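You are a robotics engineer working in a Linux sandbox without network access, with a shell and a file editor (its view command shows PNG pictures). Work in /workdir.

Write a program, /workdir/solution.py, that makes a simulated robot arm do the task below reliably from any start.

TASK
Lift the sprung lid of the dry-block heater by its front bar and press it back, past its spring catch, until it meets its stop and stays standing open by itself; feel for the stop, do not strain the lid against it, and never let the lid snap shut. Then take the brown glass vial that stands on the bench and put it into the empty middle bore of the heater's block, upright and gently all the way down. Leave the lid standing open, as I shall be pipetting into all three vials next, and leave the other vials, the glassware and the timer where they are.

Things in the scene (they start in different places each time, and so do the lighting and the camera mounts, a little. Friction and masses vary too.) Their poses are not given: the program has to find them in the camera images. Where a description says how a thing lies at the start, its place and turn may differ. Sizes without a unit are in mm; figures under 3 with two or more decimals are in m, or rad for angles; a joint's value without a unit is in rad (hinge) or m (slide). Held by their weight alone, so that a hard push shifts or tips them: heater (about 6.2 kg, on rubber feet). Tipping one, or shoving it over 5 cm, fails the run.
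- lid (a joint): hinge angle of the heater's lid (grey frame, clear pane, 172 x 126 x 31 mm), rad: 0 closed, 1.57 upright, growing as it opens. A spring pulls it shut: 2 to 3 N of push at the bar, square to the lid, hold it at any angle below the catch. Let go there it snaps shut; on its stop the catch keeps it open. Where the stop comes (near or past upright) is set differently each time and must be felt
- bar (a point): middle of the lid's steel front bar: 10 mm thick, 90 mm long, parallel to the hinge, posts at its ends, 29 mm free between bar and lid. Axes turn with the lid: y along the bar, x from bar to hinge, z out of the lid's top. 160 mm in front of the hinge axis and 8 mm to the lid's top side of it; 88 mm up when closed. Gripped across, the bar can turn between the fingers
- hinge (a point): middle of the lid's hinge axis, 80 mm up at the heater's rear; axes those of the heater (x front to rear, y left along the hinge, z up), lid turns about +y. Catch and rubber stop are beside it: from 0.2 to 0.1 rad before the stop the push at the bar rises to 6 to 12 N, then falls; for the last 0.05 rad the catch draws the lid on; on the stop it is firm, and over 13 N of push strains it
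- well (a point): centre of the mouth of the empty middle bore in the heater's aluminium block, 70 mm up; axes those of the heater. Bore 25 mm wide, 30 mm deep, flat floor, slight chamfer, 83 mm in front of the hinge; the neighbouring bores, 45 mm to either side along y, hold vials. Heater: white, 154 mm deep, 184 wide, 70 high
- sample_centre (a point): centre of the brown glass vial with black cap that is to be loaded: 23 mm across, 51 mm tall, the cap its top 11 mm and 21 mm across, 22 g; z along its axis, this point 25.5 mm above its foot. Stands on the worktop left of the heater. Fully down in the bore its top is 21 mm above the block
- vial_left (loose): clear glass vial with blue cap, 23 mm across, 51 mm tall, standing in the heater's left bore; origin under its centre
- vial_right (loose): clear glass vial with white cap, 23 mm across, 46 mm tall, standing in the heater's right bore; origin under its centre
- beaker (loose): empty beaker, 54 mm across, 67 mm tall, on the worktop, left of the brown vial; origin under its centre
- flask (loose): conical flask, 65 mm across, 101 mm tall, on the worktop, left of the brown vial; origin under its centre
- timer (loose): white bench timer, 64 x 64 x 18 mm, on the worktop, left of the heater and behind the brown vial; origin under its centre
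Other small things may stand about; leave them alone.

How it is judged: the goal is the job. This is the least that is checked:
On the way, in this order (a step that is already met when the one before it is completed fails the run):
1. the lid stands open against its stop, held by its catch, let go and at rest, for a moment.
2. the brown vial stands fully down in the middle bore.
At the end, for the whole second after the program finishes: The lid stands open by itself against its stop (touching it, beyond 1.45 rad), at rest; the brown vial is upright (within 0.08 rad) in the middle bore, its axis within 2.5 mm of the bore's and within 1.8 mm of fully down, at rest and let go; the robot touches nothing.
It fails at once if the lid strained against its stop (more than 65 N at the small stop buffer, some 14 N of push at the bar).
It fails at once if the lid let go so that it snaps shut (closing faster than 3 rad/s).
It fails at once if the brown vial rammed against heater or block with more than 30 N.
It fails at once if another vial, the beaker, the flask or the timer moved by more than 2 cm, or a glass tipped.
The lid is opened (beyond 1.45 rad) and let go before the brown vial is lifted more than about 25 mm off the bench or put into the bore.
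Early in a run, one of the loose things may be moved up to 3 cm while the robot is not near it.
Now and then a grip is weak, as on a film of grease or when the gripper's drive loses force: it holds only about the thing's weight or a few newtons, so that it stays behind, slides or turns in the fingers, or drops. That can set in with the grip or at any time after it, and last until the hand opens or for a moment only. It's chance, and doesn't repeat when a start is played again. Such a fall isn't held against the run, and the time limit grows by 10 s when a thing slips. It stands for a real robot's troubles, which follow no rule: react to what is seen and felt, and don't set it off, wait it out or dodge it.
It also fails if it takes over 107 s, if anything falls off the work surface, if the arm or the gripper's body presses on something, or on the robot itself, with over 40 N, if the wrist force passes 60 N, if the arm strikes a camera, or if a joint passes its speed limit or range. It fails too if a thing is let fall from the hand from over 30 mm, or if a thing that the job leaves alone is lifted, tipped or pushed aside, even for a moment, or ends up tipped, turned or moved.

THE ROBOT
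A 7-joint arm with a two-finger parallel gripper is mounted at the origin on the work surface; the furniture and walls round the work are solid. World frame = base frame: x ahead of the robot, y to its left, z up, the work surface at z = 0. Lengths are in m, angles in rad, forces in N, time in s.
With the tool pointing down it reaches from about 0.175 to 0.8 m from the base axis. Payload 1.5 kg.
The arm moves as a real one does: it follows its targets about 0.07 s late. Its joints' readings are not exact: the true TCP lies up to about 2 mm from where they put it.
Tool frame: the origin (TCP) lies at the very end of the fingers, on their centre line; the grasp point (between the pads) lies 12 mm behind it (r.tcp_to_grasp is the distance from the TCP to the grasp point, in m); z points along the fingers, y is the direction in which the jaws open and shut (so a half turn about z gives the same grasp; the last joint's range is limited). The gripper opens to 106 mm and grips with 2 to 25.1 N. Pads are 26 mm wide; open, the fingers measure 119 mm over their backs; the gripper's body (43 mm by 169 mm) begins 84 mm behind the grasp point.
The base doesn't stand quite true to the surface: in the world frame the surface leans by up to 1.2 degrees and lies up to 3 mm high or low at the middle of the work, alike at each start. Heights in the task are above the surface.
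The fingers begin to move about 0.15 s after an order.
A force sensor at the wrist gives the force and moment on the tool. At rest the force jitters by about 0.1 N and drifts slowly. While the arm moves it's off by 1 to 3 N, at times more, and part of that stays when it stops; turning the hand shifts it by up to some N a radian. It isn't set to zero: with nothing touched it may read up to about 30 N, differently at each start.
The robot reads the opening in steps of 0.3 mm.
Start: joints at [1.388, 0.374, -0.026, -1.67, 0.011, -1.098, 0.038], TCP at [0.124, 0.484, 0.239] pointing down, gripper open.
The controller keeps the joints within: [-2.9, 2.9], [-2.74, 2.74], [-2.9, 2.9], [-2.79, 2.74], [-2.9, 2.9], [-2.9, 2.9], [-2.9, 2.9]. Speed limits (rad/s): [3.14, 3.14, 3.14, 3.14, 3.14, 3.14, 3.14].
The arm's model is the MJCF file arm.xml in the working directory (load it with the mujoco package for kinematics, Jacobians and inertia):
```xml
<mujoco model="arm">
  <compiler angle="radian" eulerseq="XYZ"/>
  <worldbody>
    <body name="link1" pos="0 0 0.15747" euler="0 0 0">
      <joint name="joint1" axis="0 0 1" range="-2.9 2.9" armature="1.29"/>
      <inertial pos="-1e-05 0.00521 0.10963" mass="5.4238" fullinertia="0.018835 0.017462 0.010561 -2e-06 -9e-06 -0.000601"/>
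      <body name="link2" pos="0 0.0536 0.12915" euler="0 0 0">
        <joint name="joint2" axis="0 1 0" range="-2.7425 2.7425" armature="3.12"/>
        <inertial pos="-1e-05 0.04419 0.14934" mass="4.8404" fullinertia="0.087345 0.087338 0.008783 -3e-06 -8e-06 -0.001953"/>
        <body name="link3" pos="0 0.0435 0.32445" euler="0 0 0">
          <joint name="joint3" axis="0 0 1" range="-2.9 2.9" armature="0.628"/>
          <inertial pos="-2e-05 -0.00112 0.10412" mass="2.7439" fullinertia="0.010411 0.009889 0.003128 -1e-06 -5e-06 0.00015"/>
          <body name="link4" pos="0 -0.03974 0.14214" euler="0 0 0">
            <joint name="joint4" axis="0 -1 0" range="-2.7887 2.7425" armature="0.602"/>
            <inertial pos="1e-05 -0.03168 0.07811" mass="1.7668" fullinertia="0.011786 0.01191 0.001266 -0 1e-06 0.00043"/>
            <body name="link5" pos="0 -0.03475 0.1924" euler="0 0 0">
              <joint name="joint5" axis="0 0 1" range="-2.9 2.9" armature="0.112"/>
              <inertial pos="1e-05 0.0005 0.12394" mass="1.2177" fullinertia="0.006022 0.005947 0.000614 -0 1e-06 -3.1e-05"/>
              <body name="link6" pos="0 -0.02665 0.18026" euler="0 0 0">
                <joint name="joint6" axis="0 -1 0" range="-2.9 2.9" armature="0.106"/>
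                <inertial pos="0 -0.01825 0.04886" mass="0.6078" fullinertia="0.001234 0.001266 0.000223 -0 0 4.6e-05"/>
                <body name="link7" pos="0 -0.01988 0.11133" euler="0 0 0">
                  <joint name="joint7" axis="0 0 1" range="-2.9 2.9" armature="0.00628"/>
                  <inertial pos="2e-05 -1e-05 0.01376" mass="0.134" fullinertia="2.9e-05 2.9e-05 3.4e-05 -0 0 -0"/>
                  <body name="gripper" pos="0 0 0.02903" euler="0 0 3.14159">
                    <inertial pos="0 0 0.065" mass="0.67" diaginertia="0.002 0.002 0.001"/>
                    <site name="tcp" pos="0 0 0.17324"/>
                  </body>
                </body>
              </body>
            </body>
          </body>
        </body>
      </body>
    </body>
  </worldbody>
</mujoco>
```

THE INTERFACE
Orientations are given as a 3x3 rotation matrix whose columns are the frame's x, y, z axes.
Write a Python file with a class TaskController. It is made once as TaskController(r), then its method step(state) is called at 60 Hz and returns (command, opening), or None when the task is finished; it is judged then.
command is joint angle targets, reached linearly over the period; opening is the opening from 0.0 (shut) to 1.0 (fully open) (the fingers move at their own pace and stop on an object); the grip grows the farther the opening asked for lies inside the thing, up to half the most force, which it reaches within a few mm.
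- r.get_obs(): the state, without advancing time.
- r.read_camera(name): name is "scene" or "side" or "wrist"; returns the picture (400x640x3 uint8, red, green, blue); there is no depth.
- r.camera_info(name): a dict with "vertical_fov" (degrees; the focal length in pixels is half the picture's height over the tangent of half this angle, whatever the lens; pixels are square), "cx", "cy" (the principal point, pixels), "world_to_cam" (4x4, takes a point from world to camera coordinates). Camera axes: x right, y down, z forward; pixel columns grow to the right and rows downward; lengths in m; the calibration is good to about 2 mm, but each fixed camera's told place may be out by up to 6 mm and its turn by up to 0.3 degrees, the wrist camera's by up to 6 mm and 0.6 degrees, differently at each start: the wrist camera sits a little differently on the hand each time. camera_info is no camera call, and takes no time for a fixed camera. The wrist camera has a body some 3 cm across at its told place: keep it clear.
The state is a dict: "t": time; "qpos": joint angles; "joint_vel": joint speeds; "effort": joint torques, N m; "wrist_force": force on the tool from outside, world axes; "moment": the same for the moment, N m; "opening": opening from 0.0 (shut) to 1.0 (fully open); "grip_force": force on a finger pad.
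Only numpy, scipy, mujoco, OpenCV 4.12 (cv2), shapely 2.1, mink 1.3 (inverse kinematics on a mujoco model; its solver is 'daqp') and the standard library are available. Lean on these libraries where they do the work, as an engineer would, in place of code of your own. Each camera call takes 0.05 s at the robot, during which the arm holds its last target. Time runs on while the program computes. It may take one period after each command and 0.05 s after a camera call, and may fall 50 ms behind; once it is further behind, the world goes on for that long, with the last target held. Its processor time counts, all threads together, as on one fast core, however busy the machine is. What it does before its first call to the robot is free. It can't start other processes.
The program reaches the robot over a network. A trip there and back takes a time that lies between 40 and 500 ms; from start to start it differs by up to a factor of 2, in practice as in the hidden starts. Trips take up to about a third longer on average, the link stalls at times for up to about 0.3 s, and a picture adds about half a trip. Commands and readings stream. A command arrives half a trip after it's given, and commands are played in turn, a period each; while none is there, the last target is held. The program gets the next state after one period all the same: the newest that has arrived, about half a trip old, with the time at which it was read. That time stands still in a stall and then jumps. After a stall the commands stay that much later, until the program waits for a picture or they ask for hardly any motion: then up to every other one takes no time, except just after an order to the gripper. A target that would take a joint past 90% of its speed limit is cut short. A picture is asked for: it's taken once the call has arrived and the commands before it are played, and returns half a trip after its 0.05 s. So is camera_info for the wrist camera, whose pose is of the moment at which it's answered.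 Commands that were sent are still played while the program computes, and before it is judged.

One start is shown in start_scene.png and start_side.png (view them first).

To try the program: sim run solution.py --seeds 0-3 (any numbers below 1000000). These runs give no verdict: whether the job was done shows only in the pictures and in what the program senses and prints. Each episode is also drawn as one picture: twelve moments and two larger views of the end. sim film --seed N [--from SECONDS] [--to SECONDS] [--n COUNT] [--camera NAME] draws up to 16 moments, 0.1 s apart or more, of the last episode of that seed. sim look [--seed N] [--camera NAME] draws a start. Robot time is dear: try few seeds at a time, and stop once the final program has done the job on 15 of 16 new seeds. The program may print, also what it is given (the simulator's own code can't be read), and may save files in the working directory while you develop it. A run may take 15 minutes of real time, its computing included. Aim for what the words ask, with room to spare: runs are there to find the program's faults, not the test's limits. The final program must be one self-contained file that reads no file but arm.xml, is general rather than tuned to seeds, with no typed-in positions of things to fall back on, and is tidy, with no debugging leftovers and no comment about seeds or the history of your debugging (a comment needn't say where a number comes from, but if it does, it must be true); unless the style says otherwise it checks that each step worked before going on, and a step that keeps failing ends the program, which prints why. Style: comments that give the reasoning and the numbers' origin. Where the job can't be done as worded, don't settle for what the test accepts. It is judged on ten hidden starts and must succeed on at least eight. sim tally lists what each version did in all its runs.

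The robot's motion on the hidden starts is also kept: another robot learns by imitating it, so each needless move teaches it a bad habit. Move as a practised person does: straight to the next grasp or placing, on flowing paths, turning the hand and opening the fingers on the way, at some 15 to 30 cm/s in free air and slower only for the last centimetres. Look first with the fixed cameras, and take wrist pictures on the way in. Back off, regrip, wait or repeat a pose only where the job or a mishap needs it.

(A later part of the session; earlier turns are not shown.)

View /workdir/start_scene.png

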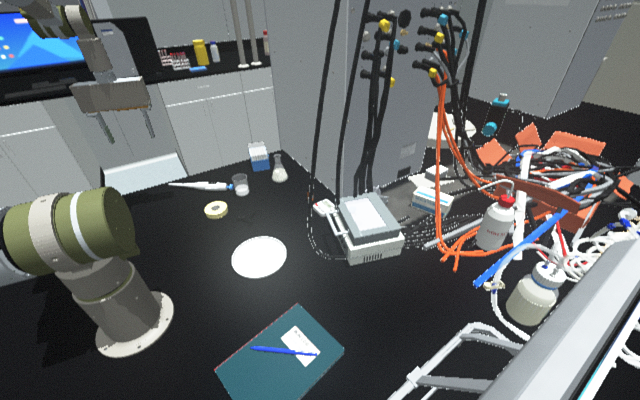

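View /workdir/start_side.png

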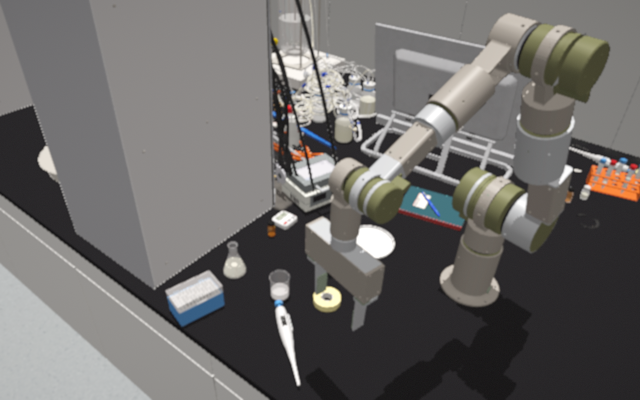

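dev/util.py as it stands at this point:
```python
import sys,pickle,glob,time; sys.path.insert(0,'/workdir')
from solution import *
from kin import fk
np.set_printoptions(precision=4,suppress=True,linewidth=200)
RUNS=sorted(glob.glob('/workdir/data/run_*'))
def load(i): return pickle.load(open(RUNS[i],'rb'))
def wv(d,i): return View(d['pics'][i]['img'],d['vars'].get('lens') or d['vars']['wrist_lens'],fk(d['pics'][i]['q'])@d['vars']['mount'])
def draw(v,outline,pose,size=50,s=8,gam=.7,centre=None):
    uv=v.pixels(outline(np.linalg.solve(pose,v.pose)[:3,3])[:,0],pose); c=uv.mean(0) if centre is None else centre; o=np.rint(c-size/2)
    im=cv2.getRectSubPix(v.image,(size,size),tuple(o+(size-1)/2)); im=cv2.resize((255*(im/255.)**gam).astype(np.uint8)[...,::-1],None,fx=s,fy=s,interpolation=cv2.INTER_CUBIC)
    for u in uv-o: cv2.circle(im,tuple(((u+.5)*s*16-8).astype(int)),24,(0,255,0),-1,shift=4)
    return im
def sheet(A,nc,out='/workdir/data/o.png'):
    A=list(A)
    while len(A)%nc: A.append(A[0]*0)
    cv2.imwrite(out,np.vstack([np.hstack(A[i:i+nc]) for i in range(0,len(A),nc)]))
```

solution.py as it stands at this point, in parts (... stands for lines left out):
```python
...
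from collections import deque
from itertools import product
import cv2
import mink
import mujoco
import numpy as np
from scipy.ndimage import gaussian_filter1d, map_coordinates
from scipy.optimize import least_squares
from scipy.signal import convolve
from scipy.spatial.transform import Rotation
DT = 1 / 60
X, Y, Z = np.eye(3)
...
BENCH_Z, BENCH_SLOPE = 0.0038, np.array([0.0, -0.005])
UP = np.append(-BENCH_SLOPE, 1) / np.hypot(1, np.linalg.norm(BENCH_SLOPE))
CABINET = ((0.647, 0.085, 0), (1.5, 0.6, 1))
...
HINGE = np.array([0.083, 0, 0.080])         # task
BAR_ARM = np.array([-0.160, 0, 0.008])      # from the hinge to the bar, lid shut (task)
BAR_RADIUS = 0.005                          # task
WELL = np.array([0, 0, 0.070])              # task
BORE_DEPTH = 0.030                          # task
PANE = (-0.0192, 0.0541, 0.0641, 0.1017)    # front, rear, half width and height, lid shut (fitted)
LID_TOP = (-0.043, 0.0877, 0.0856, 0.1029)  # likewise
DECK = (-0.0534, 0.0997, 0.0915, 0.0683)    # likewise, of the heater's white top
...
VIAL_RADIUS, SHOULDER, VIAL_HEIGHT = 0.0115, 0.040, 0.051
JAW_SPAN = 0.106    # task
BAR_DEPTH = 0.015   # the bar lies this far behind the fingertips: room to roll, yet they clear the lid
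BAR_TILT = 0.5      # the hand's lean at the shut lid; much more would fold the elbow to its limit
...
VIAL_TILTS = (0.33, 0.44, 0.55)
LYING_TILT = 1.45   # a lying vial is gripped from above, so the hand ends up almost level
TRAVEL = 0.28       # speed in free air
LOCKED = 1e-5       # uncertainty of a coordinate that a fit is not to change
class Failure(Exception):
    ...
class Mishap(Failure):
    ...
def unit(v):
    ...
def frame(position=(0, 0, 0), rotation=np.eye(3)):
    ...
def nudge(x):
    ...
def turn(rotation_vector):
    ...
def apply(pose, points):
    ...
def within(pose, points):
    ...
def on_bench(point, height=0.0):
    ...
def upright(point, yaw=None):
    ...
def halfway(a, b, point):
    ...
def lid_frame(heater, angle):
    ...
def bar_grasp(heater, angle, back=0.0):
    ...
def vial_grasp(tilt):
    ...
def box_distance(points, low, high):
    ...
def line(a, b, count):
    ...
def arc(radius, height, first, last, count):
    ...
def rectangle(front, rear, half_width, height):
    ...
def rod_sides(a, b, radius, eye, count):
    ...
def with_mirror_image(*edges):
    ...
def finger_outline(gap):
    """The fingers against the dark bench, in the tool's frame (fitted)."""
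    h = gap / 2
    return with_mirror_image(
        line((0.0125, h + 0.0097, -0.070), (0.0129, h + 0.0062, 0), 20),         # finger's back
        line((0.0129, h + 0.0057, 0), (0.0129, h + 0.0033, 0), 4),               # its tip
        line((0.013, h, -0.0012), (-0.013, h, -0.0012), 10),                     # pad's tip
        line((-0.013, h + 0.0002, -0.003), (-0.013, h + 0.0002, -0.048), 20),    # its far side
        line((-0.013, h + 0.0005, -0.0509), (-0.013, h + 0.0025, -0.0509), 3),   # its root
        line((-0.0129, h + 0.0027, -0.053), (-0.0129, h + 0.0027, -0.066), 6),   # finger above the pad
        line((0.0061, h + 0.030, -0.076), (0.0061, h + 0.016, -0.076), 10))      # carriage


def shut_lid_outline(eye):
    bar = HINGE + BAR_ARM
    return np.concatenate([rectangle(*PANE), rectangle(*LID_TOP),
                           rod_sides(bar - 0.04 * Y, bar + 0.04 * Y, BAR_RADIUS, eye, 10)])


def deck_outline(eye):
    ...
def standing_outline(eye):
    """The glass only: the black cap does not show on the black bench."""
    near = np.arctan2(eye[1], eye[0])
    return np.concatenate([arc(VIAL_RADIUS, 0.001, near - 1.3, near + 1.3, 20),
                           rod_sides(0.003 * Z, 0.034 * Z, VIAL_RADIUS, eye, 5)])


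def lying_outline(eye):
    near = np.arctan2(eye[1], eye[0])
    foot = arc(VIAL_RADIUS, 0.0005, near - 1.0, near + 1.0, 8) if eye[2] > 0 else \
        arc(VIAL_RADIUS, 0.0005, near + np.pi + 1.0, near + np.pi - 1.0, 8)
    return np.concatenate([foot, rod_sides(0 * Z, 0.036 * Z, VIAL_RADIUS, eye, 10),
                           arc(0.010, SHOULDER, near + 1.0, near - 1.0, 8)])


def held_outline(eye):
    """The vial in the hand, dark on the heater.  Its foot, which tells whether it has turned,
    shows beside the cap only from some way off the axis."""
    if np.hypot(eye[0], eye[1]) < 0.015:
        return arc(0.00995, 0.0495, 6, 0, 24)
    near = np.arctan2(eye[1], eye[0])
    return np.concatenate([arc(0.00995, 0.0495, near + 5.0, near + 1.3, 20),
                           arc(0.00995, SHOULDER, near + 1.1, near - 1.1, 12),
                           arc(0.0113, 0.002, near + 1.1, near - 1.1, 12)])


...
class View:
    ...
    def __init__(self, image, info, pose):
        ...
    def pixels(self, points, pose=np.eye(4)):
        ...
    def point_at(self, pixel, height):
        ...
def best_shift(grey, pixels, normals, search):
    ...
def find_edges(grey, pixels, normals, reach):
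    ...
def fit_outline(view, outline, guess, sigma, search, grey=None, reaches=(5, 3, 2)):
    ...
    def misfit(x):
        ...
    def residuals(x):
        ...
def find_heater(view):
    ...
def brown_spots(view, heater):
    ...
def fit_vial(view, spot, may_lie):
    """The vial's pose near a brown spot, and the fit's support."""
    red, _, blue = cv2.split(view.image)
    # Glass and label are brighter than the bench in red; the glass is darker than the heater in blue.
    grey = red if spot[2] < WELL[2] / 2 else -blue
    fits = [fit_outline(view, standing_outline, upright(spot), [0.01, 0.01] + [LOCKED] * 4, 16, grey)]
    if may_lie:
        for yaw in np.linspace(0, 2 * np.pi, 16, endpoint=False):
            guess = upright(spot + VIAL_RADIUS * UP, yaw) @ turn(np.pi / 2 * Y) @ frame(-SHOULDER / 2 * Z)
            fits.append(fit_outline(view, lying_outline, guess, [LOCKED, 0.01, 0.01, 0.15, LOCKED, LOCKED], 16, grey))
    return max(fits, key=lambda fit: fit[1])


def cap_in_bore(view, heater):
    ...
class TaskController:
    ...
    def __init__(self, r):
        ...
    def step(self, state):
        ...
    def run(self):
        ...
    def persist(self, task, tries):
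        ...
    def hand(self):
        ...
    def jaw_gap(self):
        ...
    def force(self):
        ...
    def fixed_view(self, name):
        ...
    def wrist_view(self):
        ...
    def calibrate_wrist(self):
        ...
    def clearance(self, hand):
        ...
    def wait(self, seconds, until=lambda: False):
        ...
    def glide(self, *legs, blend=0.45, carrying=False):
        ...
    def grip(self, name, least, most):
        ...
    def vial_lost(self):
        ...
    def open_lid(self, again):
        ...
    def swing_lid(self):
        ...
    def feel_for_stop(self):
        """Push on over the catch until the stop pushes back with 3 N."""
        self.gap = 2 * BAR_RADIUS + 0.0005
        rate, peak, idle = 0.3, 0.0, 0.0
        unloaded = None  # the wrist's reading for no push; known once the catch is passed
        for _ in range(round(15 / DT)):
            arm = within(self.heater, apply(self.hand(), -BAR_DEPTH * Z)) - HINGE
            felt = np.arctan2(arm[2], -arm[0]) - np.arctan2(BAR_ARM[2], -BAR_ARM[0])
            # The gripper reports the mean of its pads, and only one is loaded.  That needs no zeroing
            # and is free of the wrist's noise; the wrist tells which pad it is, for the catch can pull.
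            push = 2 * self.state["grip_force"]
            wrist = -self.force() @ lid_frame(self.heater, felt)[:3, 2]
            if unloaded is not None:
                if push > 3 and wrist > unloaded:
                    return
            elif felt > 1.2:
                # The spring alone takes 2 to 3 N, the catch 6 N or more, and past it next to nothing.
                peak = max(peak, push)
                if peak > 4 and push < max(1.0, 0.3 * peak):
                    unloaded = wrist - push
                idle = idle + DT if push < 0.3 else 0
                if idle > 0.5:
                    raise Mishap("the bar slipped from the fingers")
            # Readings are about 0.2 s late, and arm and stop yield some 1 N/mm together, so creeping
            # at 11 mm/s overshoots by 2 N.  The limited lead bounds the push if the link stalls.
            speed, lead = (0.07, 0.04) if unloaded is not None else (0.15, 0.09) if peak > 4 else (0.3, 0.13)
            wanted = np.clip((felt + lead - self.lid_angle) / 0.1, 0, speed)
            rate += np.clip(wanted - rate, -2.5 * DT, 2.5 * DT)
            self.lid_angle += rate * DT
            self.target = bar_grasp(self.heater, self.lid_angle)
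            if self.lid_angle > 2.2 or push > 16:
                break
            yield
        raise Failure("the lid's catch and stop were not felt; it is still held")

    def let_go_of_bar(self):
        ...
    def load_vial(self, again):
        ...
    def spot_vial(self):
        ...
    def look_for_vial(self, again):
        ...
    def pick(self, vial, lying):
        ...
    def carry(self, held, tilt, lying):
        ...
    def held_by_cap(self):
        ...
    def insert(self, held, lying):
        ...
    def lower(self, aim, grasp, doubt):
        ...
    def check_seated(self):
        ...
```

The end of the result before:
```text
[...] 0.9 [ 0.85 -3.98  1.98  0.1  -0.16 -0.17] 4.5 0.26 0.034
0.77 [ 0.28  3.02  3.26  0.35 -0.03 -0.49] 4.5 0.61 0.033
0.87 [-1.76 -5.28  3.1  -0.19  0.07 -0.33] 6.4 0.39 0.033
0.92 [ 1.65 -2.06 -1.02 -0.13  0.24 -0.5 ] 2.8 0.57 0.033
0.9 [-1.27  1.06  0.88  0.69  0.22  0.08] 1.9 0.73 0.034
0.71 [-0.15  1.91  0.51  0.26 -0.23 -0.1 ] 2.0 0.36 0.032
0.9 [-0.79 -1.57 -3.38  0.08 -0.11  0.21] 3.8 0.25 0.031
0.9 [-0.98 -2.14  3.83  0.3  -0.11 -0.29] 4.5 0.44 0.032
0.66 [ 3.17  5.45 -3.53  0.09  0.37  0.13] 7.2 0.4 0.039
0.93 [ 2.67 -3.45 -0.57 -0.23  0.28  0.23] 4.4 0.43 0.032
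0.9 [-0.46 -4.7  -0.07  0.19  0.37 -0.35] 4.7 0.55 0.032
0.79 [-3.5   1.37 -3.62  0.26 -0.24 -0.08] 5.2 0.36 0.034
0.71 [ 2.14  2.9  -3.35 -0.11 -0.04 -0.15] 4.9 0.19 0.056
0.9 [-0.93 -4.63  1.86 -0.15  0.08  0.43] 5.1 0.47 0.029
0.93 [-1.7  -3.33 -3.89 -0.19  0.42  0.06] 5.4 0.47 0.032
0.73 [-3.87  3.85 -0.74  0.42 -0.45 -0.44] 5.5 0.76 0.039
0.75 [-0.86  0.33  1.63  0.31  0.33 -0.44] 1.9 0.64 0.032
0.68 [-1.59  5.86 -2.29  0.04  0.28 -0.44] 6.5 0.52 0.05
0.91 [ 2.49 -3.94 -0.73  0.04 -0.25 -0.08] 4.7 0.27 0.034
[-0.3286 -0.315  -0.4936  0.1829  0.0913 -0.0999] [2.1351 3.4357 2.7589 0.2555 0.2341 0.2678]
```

```bash
cd /workdir/dev; cat > fing3.py <<'E'
from util import *
from scipy.sparse import lil_matrix
d=load(-1); lens=d['vars']['lens']; q=d['pics'][1]['q']; C=np.linalg.inv(lens['world_to_cam']); X0=np.linalg.solve(fk(q),C)
ims=[load(k)['pics'][1]['img'] for k in range(2,len(RUNS))]+[cv2.imread(l.split()[1])[...,::-1] for l in open('/tmp/w.txt')]
hs=[.053]*len(ims); ids=list(range(len(ims)))
sv=pickle.load(open('/workdir/data/survey.pkl','rb'))
for i in (30,31): ims.append(sv['pics'][i]['img']); hs.append(sv['pics'][i]['op']*.053); ids.append(0)
Vs=[View(im,lens,X0) for im in ims]; N=max(ids)+1
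G=dict(xf=.0129,xo=.0125,yo=.0062,yo2=.0097,xp=.013,zp=-.0012,yd=.0002,zb=-.0509,yf=.0027,xf2=.0129,xc=.0215,zc=-.092)
GS=dict(xf=.0005,xo=.002,yo=.0005,yo2=.002,xp=.0005,zp=.001,yd=.0003,zb=.002,yf=.001,xf2=.001,xc=.02,zc=.02)
def E(g,h):
    return with_mirror_image(line((g['xo'],h+g['yo2'],-.07),(g['xf'],h+g['yo'],0),20),line((g['xf'],h+.0057,0),(g['xf'],h+.0033,0),4),line((g['xp'],h,g['zp']),(-g['xp'],h,g['zp']),10),
      line((-g['xp'],h+g['yd'],-.003),(-g['xp'],h+g['yd'],-.048),20),line((-g['xp'],h+.0005,g['zb']),(-g['xp'],h+.0025,g['zb']),3),line((-g['xf2'],h+g['yf'],-.053),(-g['xf2'],h+g['yf'],-.066),6),line((g['xc'],h+.02,g['zc']),(g['xc'],h+.008,g['zc']),10))
K=list(G); nk=len(K); x0=np.r_[[G[k] for k in K],np.zeros(6*N)]; sig=np.r_[[GS[k] for k in K],([.003]*3+[.0045]*3)*N]; x=x0.copy()
F=finger_outline(.106)
for i in range(N):
    h,s=fit_outline(Vs[i],lambda e:F[np.r_[0:63,73:136]],np.eye(4),[.004]*3+[.006]*3,28,reaches=(10,4,2)); e=np.linalg.inv(X0)@np.linalg.solve(h,X0); x[nk+6*i:nk+6*i+6]=np.r_[e[:3,3],Rotation.from_matrix(e[:3,:3]).as_rotvec()]
pose=lambda x,i: X0@np.linalg.inv(X0@nudge(x[nk+6*i:nk+6*i+6]))
for w in (14,8,4,2,2):
    obs=[]
    for v,h,i in zip(Vs,hs,ids):
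        px=v.pixels(E(dict(zip(K,x)),h),pose(x,i)); n=unit(px[:,1]-px[:,0])[:,::-1]*[1,-1]; obs.append((*find_edges(v.grey,px[:,0],n,w),n))
    sc=max(.3,w/8); rob=lambda r: np.sign(r)*sc*np.sqrt(np.log1p((r/sc)**2))
    def res(x):
        EE={h:E(dict(zip(K,x)),h)[:,0] for h in set(hs)}
        return np.concatenate([rob(((v.pixels(EE[h],pose(x,i))-m)*n).sum(1)[ok])/.3 for v,h,i,(m,ok,n) in zip(Vs,hs,ids,obs)]+[(x-x0)/sig])
    x=least_squares(res,x,x_scale=sig,max_nfev=12).x; r=res(x)[:-len(x)]*.3; print(w,len(r),np.median(abs(r)))
print({k:round(float(a)*1e3,2) for k,a in zip(K,x)}); R=x[nk:].reshape(-1,6)*([1e3]*3+[57.3]*3); print(np.c_[R,np.linalg.norm(R[:,:3],axis=1),np.linalg.norm(R[:,3:],axis=1),[o[1].mean() for o in obs[:N]]].round(2)); print(R.mean(0),R.std(0))
E
python fing3.py
```

```text
14 3815 0.12818762656007193
8 3838 0.10643852242691842
4 3792 0.09804749587760231
2 3740 0.09193474504521859
2 3737 0.09233344760532096
{'xf': 12.45, 'xo': 12.21, 'yo': 6.35, 'yo2': 9.61, 'xp': 12.71, 'zp': -2.1, 'yd': -0.1, 'zb': -51.96, 'yf': 2.75, 'xf2': 13.28, 'xc': 19.08, 'zc': -90.19}
[[-3.37 -3.08 -0.26  0.18  0.45  0.23  4.57  0.53  0.93]
 [ 3.3  -1.98 -0.84  0.19  0.14  0.14  3.94  0.28  0.9 ]
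 [-1.19 -3.7  -2.82  0.09 -0.14 -0.37  4.8   0.4   0.93]
 [-2.62 -0.57  3.19  0.29  0.16  0.15  4.17  0.36  0.88]
 [-1.43  0.28  1.44  0.24  0.3   0.01  2.05  0.38  0.92]
 [-2.11  4.98 -2.05  0.08  0.01 -0.3   5.78  0.31  0.91]
 [-0.6   3.01 -5.05  0.23  0.08  0.27  5.91  0.37  0.91]
 [ 4.39  1.32  2.84  0.58  0.26  0.02  5.4   0.64  0.85]
 [ 0.81 -3.19  1.2   0.26 -0.15 -0.18  3.5   0.35  0.9 ]
 [ 0.47  2.58  3.78  0.07 -0.09 -0.46  4.61  0.48  0.88]
 [-1.74 -4.08  1.98  0.11  0.07 -0.33  4.85  0.35  0.88]
 [ 1.68 -1.99 -1.12 -0.24  0.24 -0.49  2.84  0.6   0.91]
 [-1.09  0.69  1.17  0.42  0.16  0.1   1.74  0.46  0.91]
 [ 0.01  1.53  1.13  0.02 -0.27 -0.07  1.91  0.29  0.89]
 [-0.72 -1.88 -3.22 -0.16 -0.13  0.23  3.8   0.31  0.93]
 [-0.94 -1.51  3.25  0.4  -0.12 -0.29  3.71  0.5   0.9 ]
 [ 3.3   4.8  -1.41 -0.09  0.33  0.15  6.    0.37  0.89]
 [ 2.69 -3.05 -0.99 -0.22  0.28  0.23  4.19  0.42  0.92]
 [-0.44 -3.96 -0.76  0.33  0.37 -0.35  4.06  0.61  0.89]
 [-3.35  0.51 -2.79 -0.16 -0.28 -0.06  4.39  0.33  0.92]
 [ 2.3   2.2  -2.1  -0.4  -0.09 -0.14  3.81  0.43  0.91]
 [-0.96 -3.74  0.96  0.04  0.09  0.43  3.98  0.44  0.9 ]
 [-1.69 -3.32 -3.98 -0.31  0.42  0.06  5.45  0.53  0.93]
 [-4.17  3.15  0.45  0.11 -0.34 -0.49  5.24  0.61  0.92]
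 [-0.88  0.25  1.77  0.15  0.35 -0.45  1.99  0.59  0.88]
 [-1.53  5.28 -0.2  -0.1   0.27 -0.44  5.5   0.52  0.9 ]
 [ 2.46 -3.5  -1.23  0.06 -0.24 -0.09  4.45  0.27  0.92]]
[-0.2751 -0.3327 -0.2093  0.0808  0.0784 -0.0919] [2.1872 2.9467 2.2725 0.231  0.2319 0.2694]
```

```bash
cd /workdir; python - <<'E'
s=open('solution.py').read()
a=s.index("        line((0.0125, h + 0.0097"); b=s.index("def shut_lid_outline")
s=s[:a]+'''        line((0.0122, h + 0.0096, -0.070), (0.01245, h + 0.00635, 0), 20),         # finger's back
        line((0.01245, h + 0.0057, 0), (0.01245, h + 0.0033, 0), 4),               # its tip
        line((0.0127, h, -0.0021), (-0.0127, h, -0.0021), 10),                     # pad's tip
        line((-0.0127, h - 0.0001, -0.003), (-0.0127, h - 0.0001, -0.048), 20),    # its far side
        line((-0.0127, h + 0.0005, -0.052), (-0.0127, h + 0.0025, -0.052), 3),     # its root
        line((-0.0133, h + 0.00275, -0.053), (-0.0133, h + 0.00275, -0.066), 6),   # finger above the pad
        line((0.0191, h + 0.020, -0.0902), (0.0191, h + 0.008, -0.0902), 10))      # carriage


'''+s[b:]
open('solution.py','w').write(s)
E
cat > dev/inject.py <<'E'

_H=TaskController
class TaskController(_H):
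    n=0
    def step(s,st):
        out=super().step(st)
        if out is not None and (s.n or WHERE in s._log[-1][3]):
            s.n+=1
            if AT*60<s.n<=AT*60+12: return out[0],0.028/0.106
        return out
E
cat > dev/drop.sh <<'E'
cd /workdir; (cat solution.py dev/harness.py; echo "WHERE,AT='$2',$3"; cat dev/inject.py) > dev/try.py; sim run dev/try.py --seeds $1
E
sh dev/drop.sh 7-8 carry 0.9
cat > dev/pics.py <<'E'
from util import *
A=[]
for k in eval(sys.argv[1]):
    d=load(k)
    for i,p in enumerate(d['pics']):
        if i>=int(sys.argv[2]) and p['cam']=='wrist':
            im=p['img'][...,::-1].copy(); cv2.putText(im,f'{k}:{i} t={p["t"]:.1f}',(5,20),0,.7,(0,255,255),2); A.append(im)
sheet(A[:12],3)
E
cd dev; python pics.py "[-2,-1]" 5
```

View /workdir/data/o.png

```text
seed 7: ran (36.05 s, 0.23 s of it while the program computed)
  peaks (forces smoothed over 0.04 s; joint_speed as a share of its limit): {'wrist_N': 15.01, 'joint_speed': 0.81}
  printed:
    Mishap at 16.1 s: the vial slipped from the fingers.
    Stopped: the vial does not go into the bore; it is still held.
    shut_l:0.90 <lambd:0.90 shut_l:0.77 standi:0.67 standi:0.30 deck_o:0.75
    /workdir/data/run_1799223761533048551.pkl
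seed 8: ran (38.15 s, 0.26 s of it while the program computed)
  peaks (forces smoothed over 0.04 s; joint_speed as a share of its limit): {'wrist_N': 16.66, 'joint_speed': 0.79}
  printed:
    Mishap at 15.5 s: the vial slipped from the fingers.
    Stopped: the vial does not go into the bore; it is still held.
    shut_l:0.98 <lambd:0.88 shut_l:0.91 standi:0.83 standi:0.53 deck_o:0.74
    /workdir/data/run_1799223769079254130.pkl
seed 7 drawn, picture: /workdir/pics/film_14_7.png
seed 8 drawn, picture: /workdir/pics/film_14_8.png
2 run
```

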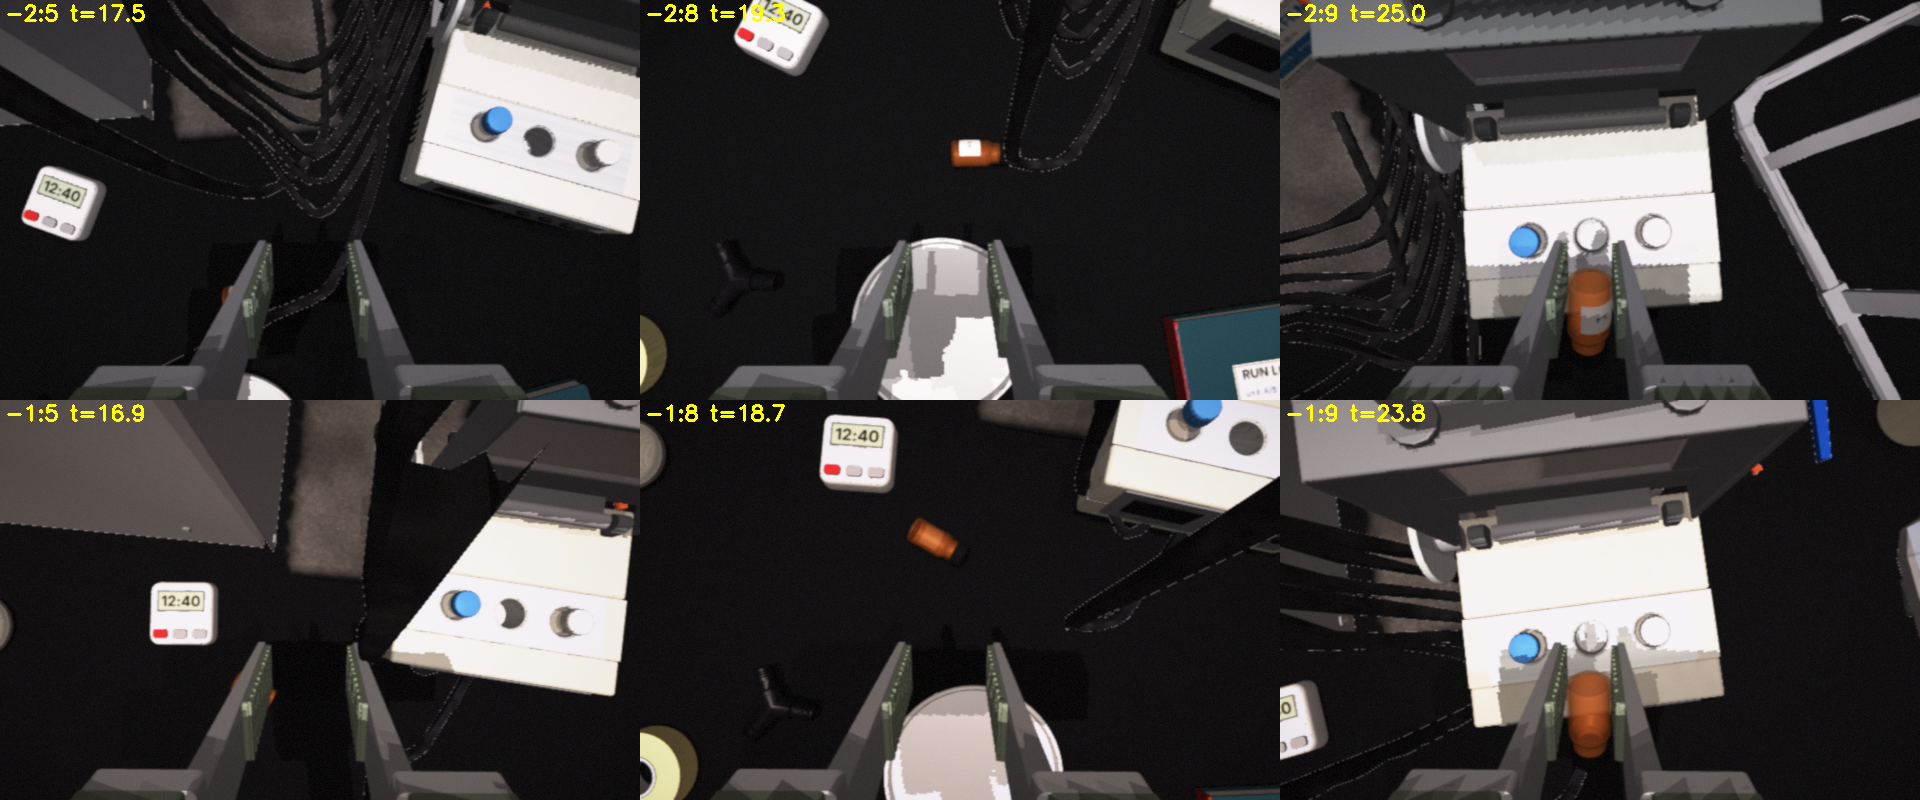

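```bash
cd /workdir/dev; cat > t7.py <<'E'
from util import *
A=[]
for k in (-2,-1):
    d=load(k); v=wv(d,8); F=[f for f in d['fits'] if f[0]=='lying_outline']; print([round(float(f[3]),2) for f in F]); p=max(F,key=lambda f:f[3])[2]
    g=np.moveaxis(np.indices((500,900)),0,-1)*.0001; P=np.dstack([0*g[...,0],g[...,0]-.025,g[...,1]-.025]); px=v.pixels(P,p)
    im=cv2.remap(v.image,px.astype(np.float32),None,cv2.INTER_CUBIC).clip(0,255); im=(255*(im/255)**.6).astype(np.uint8)[...,::-1].copy()
    for z in range(50,900,100): cv2.line(im,(z,0),(z,30),(0,255,0)); cv2.putText(im,str((z-250)//10),(z,45),0,.5,(0,255,0))
    for y in range(50,500,50): cv2.line(im,(0,y),(60,y),(0,255,0)); cv2.putText(im,str((y-250)//10),(60,y),0,.5,(0,255,0))
    A.append(im); print(within(p,v.eye))
sheet(A,2)
E
python t7.py; python rep.py 2
```

View /workdir/data/o.png

View /workdir/pics/film_14_8.png

```text
[0.39, 0.25, 0.14, 0.56, 0.75, 0.61, 0.31, 0.14, 0.36, 0.39, 0.17, 0.58, 0.72, 0.69, 0.36, 0.25]
[-0.2828  0.0576  0.0355]
[0.39, 0.17, 0.64, 0.67, 0.64, 0.19, 0.17, 0.25, 0.33, 0.25, 0.47, 0.5, 0.47, 0.28, 0.19, 0.36]
[-0.2832  0.0476 -0.0328]
-2 T=34.6 stop=1.56 peak=10.5 onstop=4.7 gapmax=10.5 swinggrip=12.5 carrygrip=0.0 gap=1.0 lower=4.7s Fz=9.3 Fpre=9.4 clear=41(load_vial/insert/glide) q4=-2.50 qd=2.4
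       deck_o [-2.1  0.8  0.3] [ 0.004 -0.002]
-1 T=36.7 stop=1.56 peak=13.0 onstop=5.2 gapmax=10.5 swinggrip=12.5 carrygrip=0.0 gap=1.0 lower=7.0s Fz=15.3 Fpre=14.5 clear=38(load_vial/insert/glide) q4=-2.60 qd=2.4
       deck_o [-2.2  0.8  1.1] [0.004 0.001]
```

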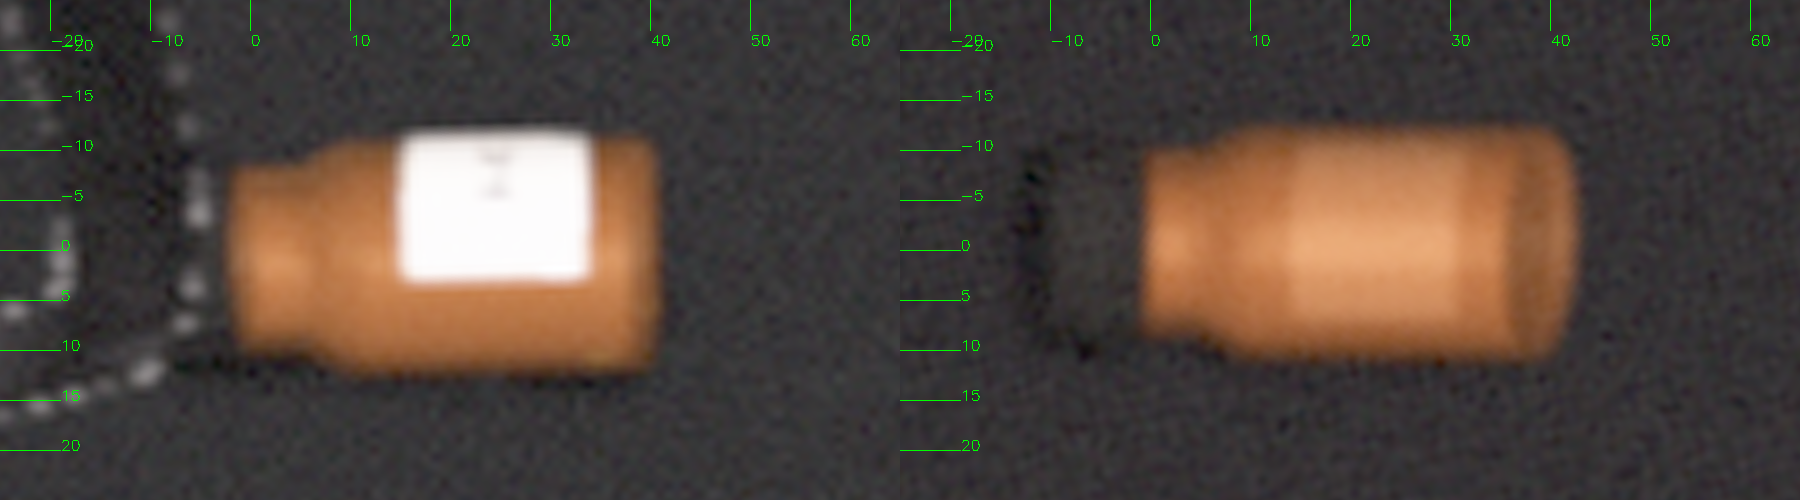

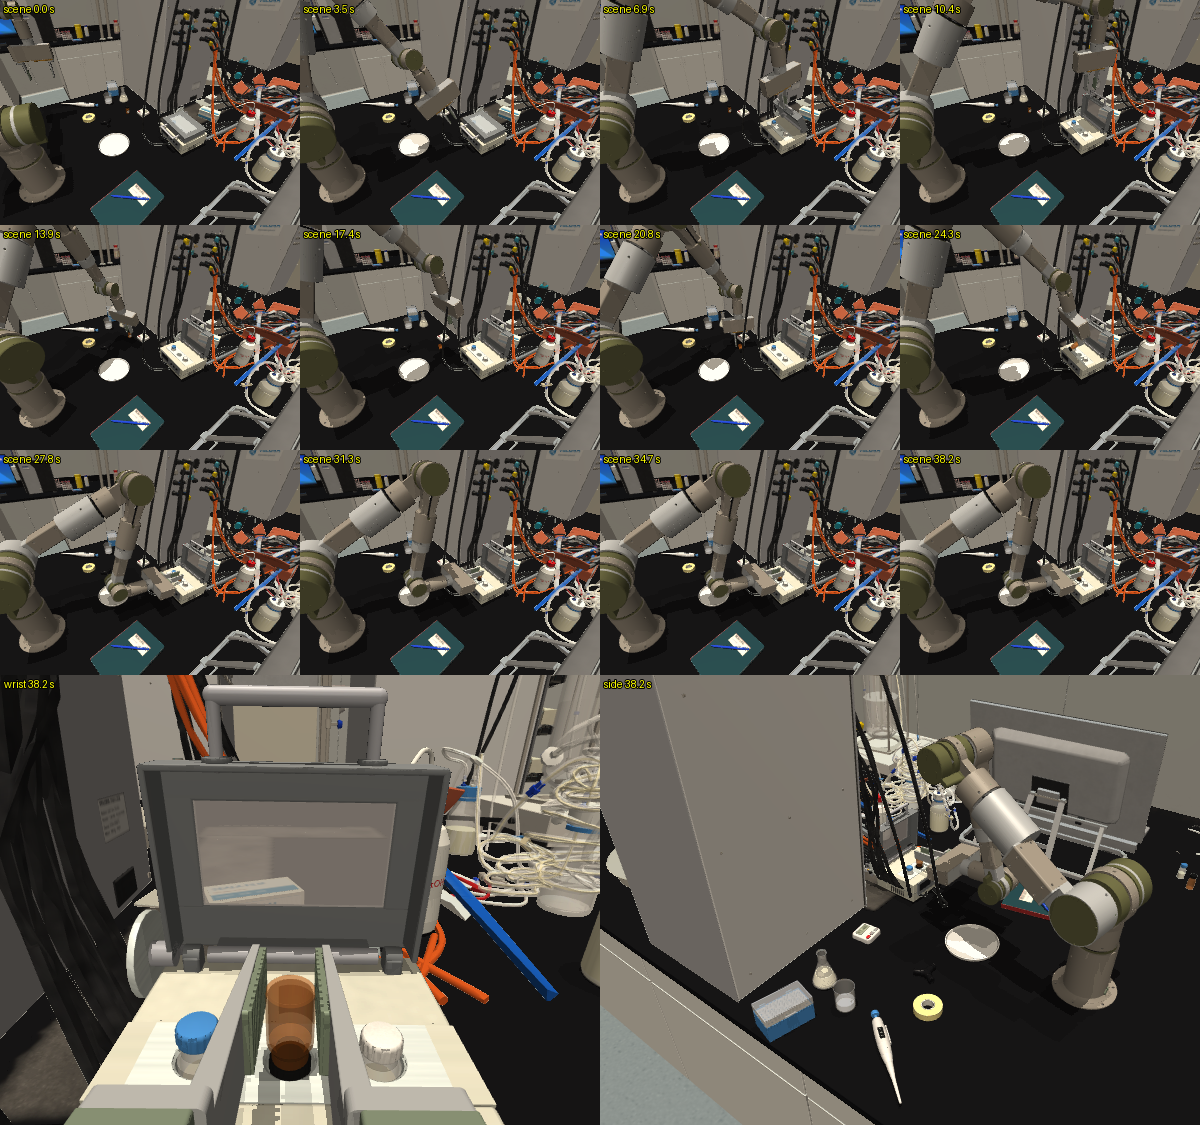

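```bash
cd /workdir; python - <<'E'
s=open('solution.py').read()
a=s.index("def lying_outline"); b=s.index("def held_outline")
s=s[:a]+'''def lying_outline(eye):
    """The glass from the side.  Its neck (fitted) is what tells the cap's end from the foot."""
    near = np.arctan2(eye[1], eye[0])
    first, last = (near - 1, near + 1) if eye[2] > 0 else (near + np.pi + 1, near + np.pi - 1)
    return np.concatenate([arc(VIAL_RADIUS, 0.0005, first, last, 8),
                           rod_sides(0.001 * Z, 0.008 * Z, VIAL_RADIUS, eye, 4),
                           rod_sides(0.008 * Z, 0.031 * Z, VIAL_RADIUS, eye, 6),
                           rod_sides(0.035 * Z, 0.0395 * Z, 0.0091, eye, 6),
                           arc(0.010, SHOULDER + 0.0005, near + 0.9, near - 0.9, 8)])


'''+s[b:]
s=s.replace("or push > 16:","or push > 20:")
open('solution.py','w').write(s)
E
cat > dev/t8.py <<'E'
from util import *
import solution
A=[]; f0=solution.fit_outline; rec=[]
def f(*a,**k): r=f0(*a,**k); rec.append(r); return r
solution.fit_outline=f
for k,i in eval(sys.argv[1]):
    d=load(k); v=wv(d,i); sp=brown_spots(v,d['vars']['heater']); rec.clear(); t=time.process_time(); p,s=fit_vial(v,sp[0],True); print(k,i,time.process_time()-t,sp[0],[round(float(r[1]),2) for r in rec],p[:3,2])
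    A.append(draw(v,lying_outline if p[2,2]<.5 else standing_outline,p,80,5))
sheet(A,4)
E
cd dev; python t8.py "[(9,8),(10,8),(1,6),(2,4),(3,4),(4,4),(5,4),(6,4),(7,4),(8,4),(9,4),(10,4)]"
```

View /workdir/data/o.png

```text
9 8 0.4479783370000001 [0.4603 0.0061 0.0038] [0.3, 0.31, 0.35, 0.21, 0.58, 0.56, 0.48, 0.19, 0.23, 0.27, 0.29, 0.21, 0.15, 0.75, 0.77, 0.19, 0.19] [ 0.0907 -0.9959  0.005 ]
10 8 0.43418276600000016 [0.5044 0.0954 0.0033] [0.53, 0.27, 0.21, 0.48, 0.44, 0.46, 0.21, 0.25, 0.29, 0.4, 0.25, 0.27, 0.62, 0.58, 0.21, 0.27, 0.33] [-0.3474 -0.9377  0.0047]
1 6 0.3060547549999999 [ 0.5362 -0.2679  0.0751] [0.47, 0.29, 0.17, 0.35, 0.42, 0.12, 0.17, 0.42, 0.4, 0.31, 0.21, 0.23, 0.35, 0.25, 0.15, 0.35, 0.71] [ 0.8965 -0.4431  0.0022]
2 4 0.26421800599999967 [ 0.4549 -0.003   0.0038] [0.87, 0.33, 0.25, 0.21, 0.23, 0.27, 0.27, 0.29, 0.23, 0.25, 0.21, 0.29, 0.27, 0.19, 0.1, 0.21, 0.17] [0.    0.005 1.   ]
3 4 0.2851777200000001 [0.6119 0.1814 0.0029] [0.8, 0.23, 0.19, 0.15, 0.19, 0.19, 0.25, 0.23, 0.23, 0.12, 0.21, 0.19, 0.17, 0.29, 0.27, 0.12, 0.15] [0.    0.005 1.   ]
4 4 0.24109297200000013 [0.402  0.2267 0.0027] [0.7, 0.1, 0.15, 0.15, 0.17, 0.12, 0.17, 0.29, 0.23, 0.19, 0.21, 0.21, 0.23, 0.15, 0.12, 0.17, 0.17] [-0.     0.005  1.   ]
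5 4 0.47851746800000017 [0.3999 0.218  0.0027] [0.77, 0.23, 0.21, 0.21, 0.17, 0.21, 0.15, 0.27, 0.27, 0.23, 0.15, 0.17, 0.15, 0.29, 0.27, 0.12, 0.15] [-0.     0.005  1.   ]
6 4 0.4752820179999997 [0.5174 0.1473 0.0031] [0.63, 0.21, 0.23, 0.17, 0.19, 0.21, 0.27, 0.31, 0.19, 0.21, 0.15, 0.23, 0.19, 0.27, 0.27, 0.19, 0.17] [-0.     0.005  1.   ]
7 4 0.32779219000000026 [0.489  0.0314 0.0036] [0.73, 0.23, 0.17, 0.15, 0.21, 0.23, 0.21, 0.19, 0.21, 0.15, 0.19, 0.19, 0.23, 0.12, 0.21, 0.17, 0.21] [-0.     0.005  1.   ]
8 4 0.2729686579999999 [0.4378 0.1754 0.0029] [0.8, 0.19, 0.23, 0.19, 0.19, 0.12, 0.23, 0.17, 0.21, 0.12, 0.17, 0.23, 0.12, 0.29, 0.15, 0.17, 0.17] [-0.     0.005  1.   ]
9 4 0.265067331 [0.4278 0.1368 0.0031] [0.67, 0.19, 0.21, 0.19, 0.19, 0.19, 0.27, 0.27, 0.19, 0.21, 0.15, 0.21, 0.12, 0.27, 0.15, 0.19, 0.23] [-0.     0.005  1.   ]
10 4 0.2854722540000001 [0.5029 0.2315 0.0026] [0.83, 0.21, 0.21, 0.21, 0.19, 0.17, 0.23, 0.21, 0.17, 0.23, 0.23, 0.17, 0.19, 0.27, 0.27, 0.15, 0.15] [0.    0.005 1.   ]
```

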